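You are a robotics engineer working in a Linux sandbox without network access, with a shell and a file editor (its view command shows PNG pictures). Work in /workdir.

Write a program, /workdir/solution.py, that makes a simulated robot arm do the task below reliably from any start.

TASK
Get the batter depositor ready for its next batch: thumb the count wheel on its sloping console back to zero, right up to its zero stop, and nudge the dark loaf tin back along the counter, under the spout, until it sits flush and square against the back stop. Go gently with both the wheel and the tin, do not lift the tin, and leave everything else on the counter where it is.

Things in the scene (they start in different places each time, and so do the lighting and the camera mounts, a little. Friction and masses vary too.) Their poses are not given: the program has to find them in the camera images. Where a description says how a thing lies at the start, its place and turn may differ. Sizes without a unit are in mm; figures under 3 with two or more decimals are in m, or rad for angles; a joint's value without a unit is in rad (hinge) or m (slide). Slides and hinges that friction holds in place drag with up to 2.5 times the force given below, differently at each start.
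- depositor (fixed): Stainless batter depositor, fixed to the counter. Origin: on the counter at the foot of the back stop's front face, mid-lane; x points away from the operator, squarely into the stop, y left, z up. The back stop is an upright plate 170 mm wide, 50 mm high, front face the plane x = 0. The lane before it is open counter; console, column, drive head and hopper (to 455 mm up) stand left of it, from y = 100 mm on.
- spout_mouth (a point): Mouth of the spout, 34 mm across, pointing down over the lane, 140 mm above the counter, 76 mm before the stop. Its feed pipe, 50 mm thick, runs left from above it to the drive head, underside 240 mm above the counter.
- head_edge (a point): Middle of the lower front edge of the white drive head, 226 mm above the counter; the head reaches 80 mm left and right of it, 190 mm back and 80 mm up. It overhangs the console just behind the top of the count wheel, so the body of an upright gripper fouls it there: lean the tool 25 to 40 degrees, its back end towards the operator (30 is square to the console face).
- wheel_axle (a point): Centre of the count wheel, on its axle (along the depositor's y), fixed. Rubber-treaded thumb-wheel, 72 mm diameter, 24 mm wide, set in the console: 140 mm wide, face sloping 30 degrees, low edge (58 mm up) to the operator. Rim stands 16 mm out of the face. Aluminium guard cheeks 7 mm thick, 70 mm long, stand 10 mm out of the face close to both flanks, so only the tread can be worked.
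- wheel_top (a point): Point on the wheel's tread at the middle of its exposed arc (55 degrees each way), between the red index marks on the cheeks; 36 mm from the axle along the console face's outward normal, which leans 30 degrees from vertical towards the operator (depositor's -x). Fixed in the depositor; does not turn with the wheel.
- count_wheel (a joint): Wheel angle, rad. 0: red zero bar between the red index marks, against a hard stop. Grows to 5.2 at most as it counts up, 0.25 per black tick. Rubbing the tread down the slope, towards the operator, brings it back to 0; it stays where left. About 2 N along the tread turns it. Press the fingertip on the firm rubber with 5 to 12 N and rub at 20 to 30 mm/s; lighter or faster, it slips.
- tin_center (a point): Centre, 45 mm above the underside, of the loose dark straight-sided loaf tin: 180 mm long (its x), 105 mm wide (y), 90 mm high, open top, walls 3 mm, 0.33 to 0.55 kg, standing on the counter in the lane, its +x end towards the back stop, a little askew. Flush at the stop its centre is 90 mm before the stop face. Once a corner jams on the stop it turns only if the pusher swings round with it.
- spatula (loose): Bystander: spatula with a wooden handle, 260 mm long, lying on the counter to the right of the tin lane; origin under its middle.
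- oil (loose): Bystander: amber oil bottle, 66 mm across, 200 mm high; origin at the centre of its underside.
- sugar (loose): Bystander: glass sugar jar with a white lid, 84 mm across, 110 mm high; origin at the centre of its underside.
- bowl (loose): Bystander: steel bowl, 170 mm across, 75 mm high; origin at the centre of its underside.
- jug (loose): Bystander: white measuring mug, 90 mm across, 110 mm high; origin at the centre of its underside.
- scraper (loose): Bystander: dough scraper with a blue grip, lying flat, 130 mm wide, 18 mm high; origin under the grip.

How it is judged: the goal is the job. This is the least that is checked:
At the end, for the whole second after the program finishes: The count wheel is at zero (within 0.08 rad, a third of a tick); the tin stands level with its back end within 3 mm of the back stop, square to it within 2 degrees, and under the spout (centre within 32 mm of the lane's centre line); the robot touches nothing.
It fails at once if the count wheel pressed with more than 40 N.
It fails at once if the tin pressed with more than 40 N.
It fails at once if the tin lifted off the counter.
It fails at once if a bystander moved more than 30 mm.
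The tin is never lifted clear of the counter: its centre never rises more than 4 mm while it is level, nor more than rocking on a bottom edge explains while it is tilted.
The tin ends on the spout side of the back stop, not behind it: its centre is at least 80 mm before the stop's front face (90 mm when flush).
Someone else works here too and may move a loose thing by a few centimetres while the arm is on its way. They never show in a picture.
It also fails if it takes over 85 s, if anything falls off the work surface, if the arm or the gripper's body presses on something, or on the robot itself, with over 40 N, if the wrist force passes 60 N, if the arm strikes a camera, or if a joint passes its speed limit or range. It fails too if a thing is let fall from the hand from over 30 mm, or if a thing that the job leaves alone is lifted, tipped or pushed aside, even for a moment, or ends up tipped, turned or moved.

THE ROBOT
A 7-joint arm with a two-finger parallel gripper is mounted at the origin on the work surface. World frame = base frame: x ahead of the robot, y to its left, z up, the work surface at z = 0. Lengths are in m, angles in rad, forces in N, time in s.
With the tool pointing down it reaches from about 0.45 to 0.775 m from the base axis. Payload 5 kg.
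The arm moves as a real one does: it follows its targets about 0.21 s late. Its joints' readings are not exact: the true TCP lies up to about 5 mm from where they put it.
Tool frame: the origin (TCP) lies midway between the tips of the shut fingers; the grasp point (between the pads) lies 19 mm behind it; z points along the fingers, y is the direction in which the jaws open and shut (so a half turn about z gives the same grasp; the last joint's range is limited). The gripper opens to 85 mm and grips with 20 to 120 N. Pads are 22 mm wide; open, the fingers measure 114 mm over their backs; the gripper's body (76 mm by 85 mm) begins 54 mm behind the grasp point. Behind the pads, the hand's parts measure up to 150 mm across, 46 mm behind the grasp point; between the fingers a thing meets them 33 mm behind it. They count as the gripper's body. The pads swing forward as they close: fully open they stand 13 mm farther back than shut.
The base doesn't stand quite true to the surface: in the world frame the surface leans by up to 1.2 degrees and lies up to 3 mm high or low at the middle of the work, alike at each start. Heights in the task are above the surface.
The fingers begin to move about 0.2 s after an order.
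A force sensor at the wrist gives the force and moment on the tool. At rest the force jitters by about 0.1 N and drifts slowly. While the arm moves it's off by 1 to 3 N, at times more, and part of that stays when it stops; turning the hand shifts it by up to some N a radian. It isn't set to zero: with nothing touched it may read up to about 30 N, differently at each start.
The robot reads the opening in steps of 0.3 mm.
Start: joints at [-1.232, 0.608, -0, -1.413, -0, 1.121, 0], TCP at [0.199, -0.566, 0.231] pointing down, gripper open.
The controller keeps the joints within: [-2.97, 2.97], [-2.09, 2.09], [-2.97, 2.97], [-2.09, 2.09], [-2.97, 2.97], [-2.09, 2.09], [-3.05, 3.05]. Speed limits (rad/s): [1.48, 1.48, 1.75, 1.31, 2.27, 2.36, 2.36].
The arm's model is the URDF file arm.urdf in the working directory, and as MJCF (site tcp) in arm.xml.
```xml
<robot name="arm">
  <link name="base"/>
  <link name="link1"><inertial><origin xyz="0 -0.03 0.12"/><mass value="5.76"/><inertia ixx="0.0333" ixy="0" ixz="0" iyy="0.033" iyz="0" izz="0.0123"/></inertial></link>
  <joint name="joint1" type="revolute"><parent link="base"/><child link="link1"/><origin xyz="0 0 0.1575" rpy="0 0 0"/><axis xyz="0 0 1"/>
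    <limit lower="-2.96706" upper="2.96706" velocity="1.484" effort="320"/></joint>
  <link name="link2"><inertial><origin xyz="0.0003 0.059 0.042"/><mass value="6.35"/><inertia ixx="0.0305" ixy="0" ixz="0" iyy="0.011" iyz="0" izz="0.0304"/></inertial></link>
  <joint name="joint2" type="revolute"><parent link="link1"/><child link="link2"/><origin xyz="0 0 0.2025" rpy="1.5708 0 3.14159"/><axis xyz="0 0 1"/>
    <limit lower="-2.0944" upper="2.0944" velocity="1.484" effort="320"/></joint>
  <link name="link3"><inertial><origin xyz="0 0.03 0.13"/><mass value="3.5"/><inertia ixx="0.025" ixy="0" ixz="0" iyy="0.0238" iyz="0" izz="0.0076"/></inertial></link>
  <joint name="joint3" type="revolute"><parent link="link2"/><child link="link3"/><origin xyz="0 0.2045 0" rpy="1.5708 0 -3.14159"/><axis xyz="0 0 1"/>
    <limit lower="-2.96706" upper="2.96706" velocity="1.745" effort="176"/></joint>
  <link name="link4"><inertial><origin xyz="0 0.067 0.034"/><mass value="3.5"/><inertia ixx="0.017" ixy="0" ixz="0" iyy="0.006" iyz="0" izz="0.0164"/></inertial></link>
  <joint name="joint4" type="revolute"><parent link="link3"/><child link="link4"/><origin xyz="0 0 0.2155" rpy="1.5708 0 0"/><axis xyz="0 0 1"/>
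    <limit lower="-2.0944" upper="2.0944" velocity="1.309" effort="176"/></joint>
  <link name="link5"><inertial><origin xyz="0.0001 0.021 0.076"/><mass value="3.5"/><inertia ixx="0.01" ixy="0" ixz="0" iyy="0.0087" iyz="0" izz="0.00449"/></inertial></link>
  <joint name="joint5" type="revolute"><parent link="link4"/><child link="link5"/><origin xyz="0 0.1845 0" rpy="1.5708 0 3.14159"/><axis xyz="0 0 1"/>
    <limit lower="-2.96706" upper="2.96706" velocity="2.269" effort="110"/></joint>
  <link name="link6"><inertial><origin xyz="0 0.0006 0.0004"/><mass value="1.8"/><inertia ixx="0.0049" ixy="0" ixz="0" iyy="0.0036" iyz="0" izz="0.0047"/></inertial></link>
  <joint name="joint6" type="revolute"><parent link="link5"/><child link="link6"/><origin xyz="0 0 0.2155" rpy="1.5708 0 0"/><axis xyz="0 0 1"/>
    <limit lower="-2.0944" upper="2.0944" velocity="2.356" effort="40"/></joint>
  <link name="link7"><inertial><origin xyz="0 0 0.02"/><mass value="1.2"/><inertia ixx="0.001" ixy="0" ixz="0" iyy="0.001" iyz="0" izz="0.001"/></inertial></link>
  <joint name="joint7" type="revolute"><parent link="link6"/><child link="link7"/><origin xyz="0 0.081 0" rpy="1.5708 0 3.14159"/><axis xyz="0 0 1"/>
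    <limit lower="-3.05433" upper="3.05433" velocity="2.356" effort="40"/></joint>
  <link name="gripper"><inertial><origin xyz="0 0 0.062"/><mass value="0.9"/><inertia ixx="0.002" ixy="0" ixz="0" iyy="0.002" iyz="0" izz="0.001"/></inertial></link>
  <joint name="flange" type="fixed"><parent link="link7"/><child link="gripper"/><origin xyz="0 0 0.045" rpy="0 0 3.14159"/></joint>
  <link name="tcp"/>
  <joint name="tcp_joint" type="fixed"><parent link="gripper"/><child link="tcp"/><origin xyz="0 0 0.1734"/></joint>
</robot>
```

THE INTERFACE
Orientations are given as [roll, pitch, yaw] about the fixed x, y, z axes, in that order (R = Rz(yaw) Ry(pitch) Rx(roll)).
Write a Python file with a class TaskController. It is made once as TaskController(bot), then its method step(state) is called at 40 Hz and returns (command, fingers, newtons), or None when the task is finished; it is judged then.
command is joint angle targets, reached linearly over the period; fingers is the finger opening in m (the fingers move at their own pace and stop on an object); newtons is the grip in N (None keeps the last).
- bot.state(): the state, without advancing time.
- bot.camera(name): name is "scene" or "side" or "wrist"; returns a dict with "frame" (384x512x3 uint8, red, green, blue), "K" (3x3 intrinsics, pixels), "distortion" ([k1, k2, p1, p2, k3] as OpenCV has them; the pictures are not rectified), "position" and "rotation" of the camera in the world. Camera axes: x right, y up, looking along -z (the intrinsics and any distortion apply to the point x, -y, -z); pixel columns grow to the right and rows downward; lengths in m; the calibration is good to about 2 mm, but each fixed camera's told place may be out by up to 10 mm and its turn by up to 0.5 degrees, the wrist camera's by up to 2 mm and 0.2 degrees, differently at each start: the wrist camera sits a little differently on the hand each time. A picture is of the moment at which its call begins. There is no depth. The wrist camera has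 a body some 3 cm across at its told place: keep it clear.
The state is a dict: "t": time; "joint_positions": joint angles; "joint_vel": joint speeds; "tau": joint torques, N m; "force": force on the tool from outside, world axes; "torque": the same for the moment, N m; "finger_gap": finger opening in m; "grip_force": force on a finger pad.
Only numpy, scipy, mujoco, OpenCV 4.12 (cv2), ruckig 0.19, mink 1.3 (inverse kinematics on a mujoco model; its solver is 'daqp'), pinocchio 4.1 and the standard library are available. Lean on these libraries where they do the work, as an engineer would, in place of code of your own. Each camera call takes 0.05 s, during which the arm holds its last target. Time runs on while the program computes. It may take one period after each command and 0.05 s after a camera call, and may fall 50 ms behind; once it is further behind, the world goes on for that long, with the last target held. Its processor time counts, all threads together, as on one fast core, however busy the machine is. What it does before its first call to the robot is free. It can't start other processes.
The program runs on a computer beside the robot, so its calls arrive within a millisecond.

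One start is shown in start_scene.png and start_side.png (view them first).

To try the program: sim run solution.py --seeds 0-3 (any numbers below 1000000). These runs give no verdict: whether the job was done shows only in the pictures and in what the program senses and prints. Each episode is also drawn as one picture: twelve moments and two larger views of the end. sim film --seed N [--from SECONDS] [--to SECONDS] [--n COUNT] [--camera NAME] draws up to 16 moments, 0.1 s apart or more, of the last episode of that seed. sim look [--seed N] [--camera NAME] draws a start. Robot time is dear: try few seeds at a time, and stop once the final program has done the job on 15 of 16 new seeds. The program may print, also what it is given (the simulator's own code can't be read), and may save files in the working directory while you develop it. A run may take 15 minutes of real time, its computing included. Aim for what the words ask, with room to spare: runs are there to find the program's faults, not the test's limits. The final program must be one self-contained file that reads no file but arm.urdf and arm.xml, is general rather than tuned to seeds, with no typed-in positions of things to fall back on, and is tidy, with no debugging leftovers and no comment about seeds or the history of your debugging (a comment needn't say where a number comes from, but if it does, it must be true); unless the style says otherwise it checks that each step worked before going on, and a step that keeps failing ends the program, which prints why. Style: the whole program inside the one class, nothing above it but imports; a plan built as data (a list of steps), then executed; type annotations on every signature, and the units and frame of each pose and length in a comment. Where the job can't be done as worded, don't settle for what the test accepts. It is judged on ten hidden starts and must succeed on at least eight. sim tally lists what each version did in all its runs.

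View /workdir/start_scene.png

View /workdir/start_side.png

```bash
cd /workdir; ls -la; cat arm.xml; sim --help; nproc; python -V
```

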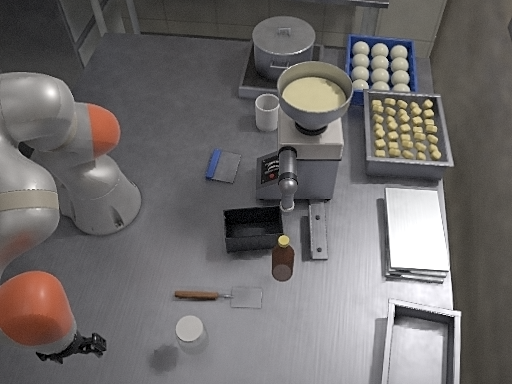

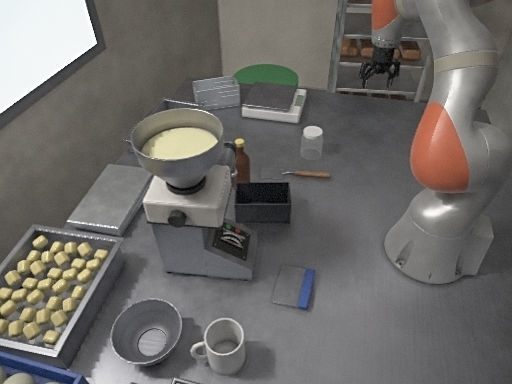

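```text
total 560
drwxr-xr-x  3 agent agent   4096 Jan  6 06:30 .
drwxr-xr-x 23 root  root    4096 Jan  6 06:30 ..
-rw-r--r--  1 agent agent   3293 Jan  1  1970 arm.urdf
-rw-r--r--  1 agent agent   2247 Jan  1  1970 arm.xml
drwxr-xr-x  2 agent agent   4096 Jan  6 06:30 pics
-rw-r--r--  1 agent agent 274305 Jan  1  1970 start_scene.png
-rw-r--r--  1 agent agent 275891 Jan  1  1970 start_side.png
<mujoco model="arm">
  <compiler angle="radian" eulerseq="XYZ"/>
  <worldbody>
    <body name="link1" pos="0 0 0.1575" euler="0 0 0">
      <joint name="joint1" axis="0 0 1" range="-2.96706 2.96706" armature="6.59"/>
      <inertial pos="0 -0.03 0.12" mass="5.76" fullinertia="0.0333 0.033 0.0123 0 0 0"/>
      <body name="link2" pos="0 0 0.2025" euler="1.5708 0 3.14159">
        <joint name="joint2" axis="0 0 1" range="-2.0944 2.0944" armature="6.58"/>
        <inertial pos="0.0003 0.059 0.042" mass="6.35" fullinertia="0.0305 0.011 0.0304 0 0 0"/>
        <body name="link3" pos="0 0.2045 0" euler="1.5708 0 -3.14159">
          <joint name="joint3" axis="0 0 1" range="-2.96706 2.96706" armature="3.12"/>
          <inertial pos="0 0.03 0.13" mass="3.5" fullinertia="0.025 0.0238 0.0076 0 0 0"/>
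          <body name="link4" pos="0 0 0.2155" euler="1.5708 0 0">
            <joint name="joint4" axis="0 0 1" range="-2.0944 2.0944" armature="3.12"/>
            <inertial pos="0 0.067 0.034" mass="3.5" fullinertia="0.017 0.006 0.0164 0 0 0"/>
            <body name="link5" pos="0 0.1845 0" euler="1.5708 0 3.14159">
              <joint name="joint5" axis="0 0 1" range="-2.96706 2.96706" armature="1.76"/>
              <inertial pos="0.0001 0.021 0.076" mass="3.5" fullinertia="0.01 0.0087 0.00449 0 0 0"/>
              <body name="link6" pos="0 0 0.2155" euler="1.5708 0 0">
                <joint name="joint6" axis="0 0 1" range="-2.0944 2.0944" armature="0.512"/>
                <inertial pos="0 0.0006 0.0004" mass="1.8" fullinertia="0.0049 0.0036 0.0047 0 0 0"/>
                <body name="link7" pos="0 0.081 0" euler="1.5708 0 3.14159">
                  <joint name="joint7" axis="0 0 1" range="-3.05433 3.05433" armature="0.504"/>
                  <inertial pos="0 0 0.02" mass="1.2" fullinertia="0.001 0.001 0.001 0 0 0"/>
                  <body name="gripper" pos="0 0 0.045" euler="0 0 3.14159">
                    <inertial pos="0 0 0.062" mass="0.9" diaginertia="0.002 0.002 0.001"/>
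                    <site name="tcp" pos="0 0 0.1734"/>
                  </body>
                </body>
              </body>
            </body>
          </body>
        </body>
      </body>
    </body>
  </worldbody>
</mujoco>usage: sim [-h] {run,look,film,tally} ...

positional arguments:
  {run,look,film,tally}

options:
  -h, --help            show this help message and exit
4
Python 3.13.15
```

```bash
cd /workdir; for c in run look film tally; do sim $c -h; done; ls pics; python -c "
import cv2
for n in ['scene','side']:
    i=cv2.imread(f'start_{n}.png'); print(i.shape)
a=cv2.imread('start_scene.png')[100:300,180:380];b=cv2.imread('start_side.png')[110:310,120:320]
cv2.imwrite('z.png',cv2.resize(cv2.hconcat([a,b]),None,fx=4,fy=4,interpolation=cv2.INTER_CUBIC))"; pip list 2>/dev/null
```

View /workdir/z.png

```text
usage: sim run [-h] [--seeds SEEDS] [--film] program

positional arguments:
  program

options:
  -h, --help     show this help message and exit
  --seeds SEEDS
  --film
usage: sim look [-h] [--seed SEED] [--camera CAMERA]

options:
  -h, --help       show this help message and exit
  --seed SEED
  --camera CAMERA
usage: sim film [-h] [--seed SEED] [--from START] [--to STOP] [--n N]
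                [--camera CAMERA]

options:
  -h, --help       show this help message and exit
  --seed SEED
  --from START
  --to STOP
  --n N
  --camera CAMERA
usage: sim tally [-h] [program]

positional arguments:
  program

options:
  -h, --help  show this help message and exit
(384, 512, 3)
(384, 512, 3)
```

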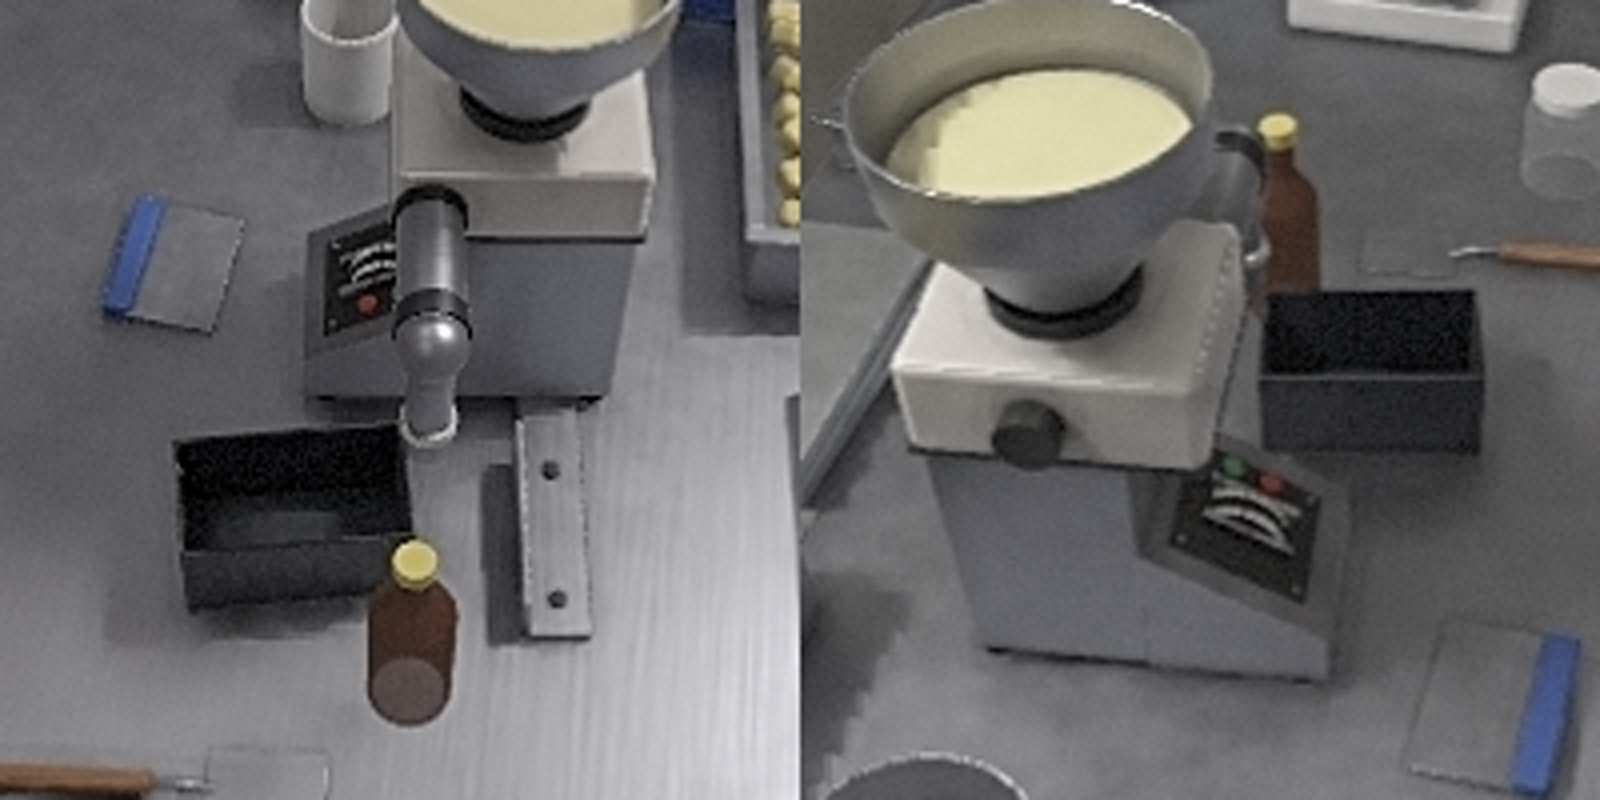

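```bash
cd /workdir; for s in 1 2 3 4 5 6; do sim look --seed $s; done; sim look --seed 1 --camera wrist; ls pics
```

```text
picture: /workdir/pics/look_1.png
picture: /workdir/pics/look_2.png
picture: /workdir/pics/look_3.png
picture: /workdir/pics/look_4.png
picture: /workdir/pics/look_5.png
picture: /workdir/pics/look_6.png
picture: /workdir/pics/look_7.png
look_1.png
look_2.png
look_3.png
look_4.png
look_5.png
look_6.png
look_7.png
```

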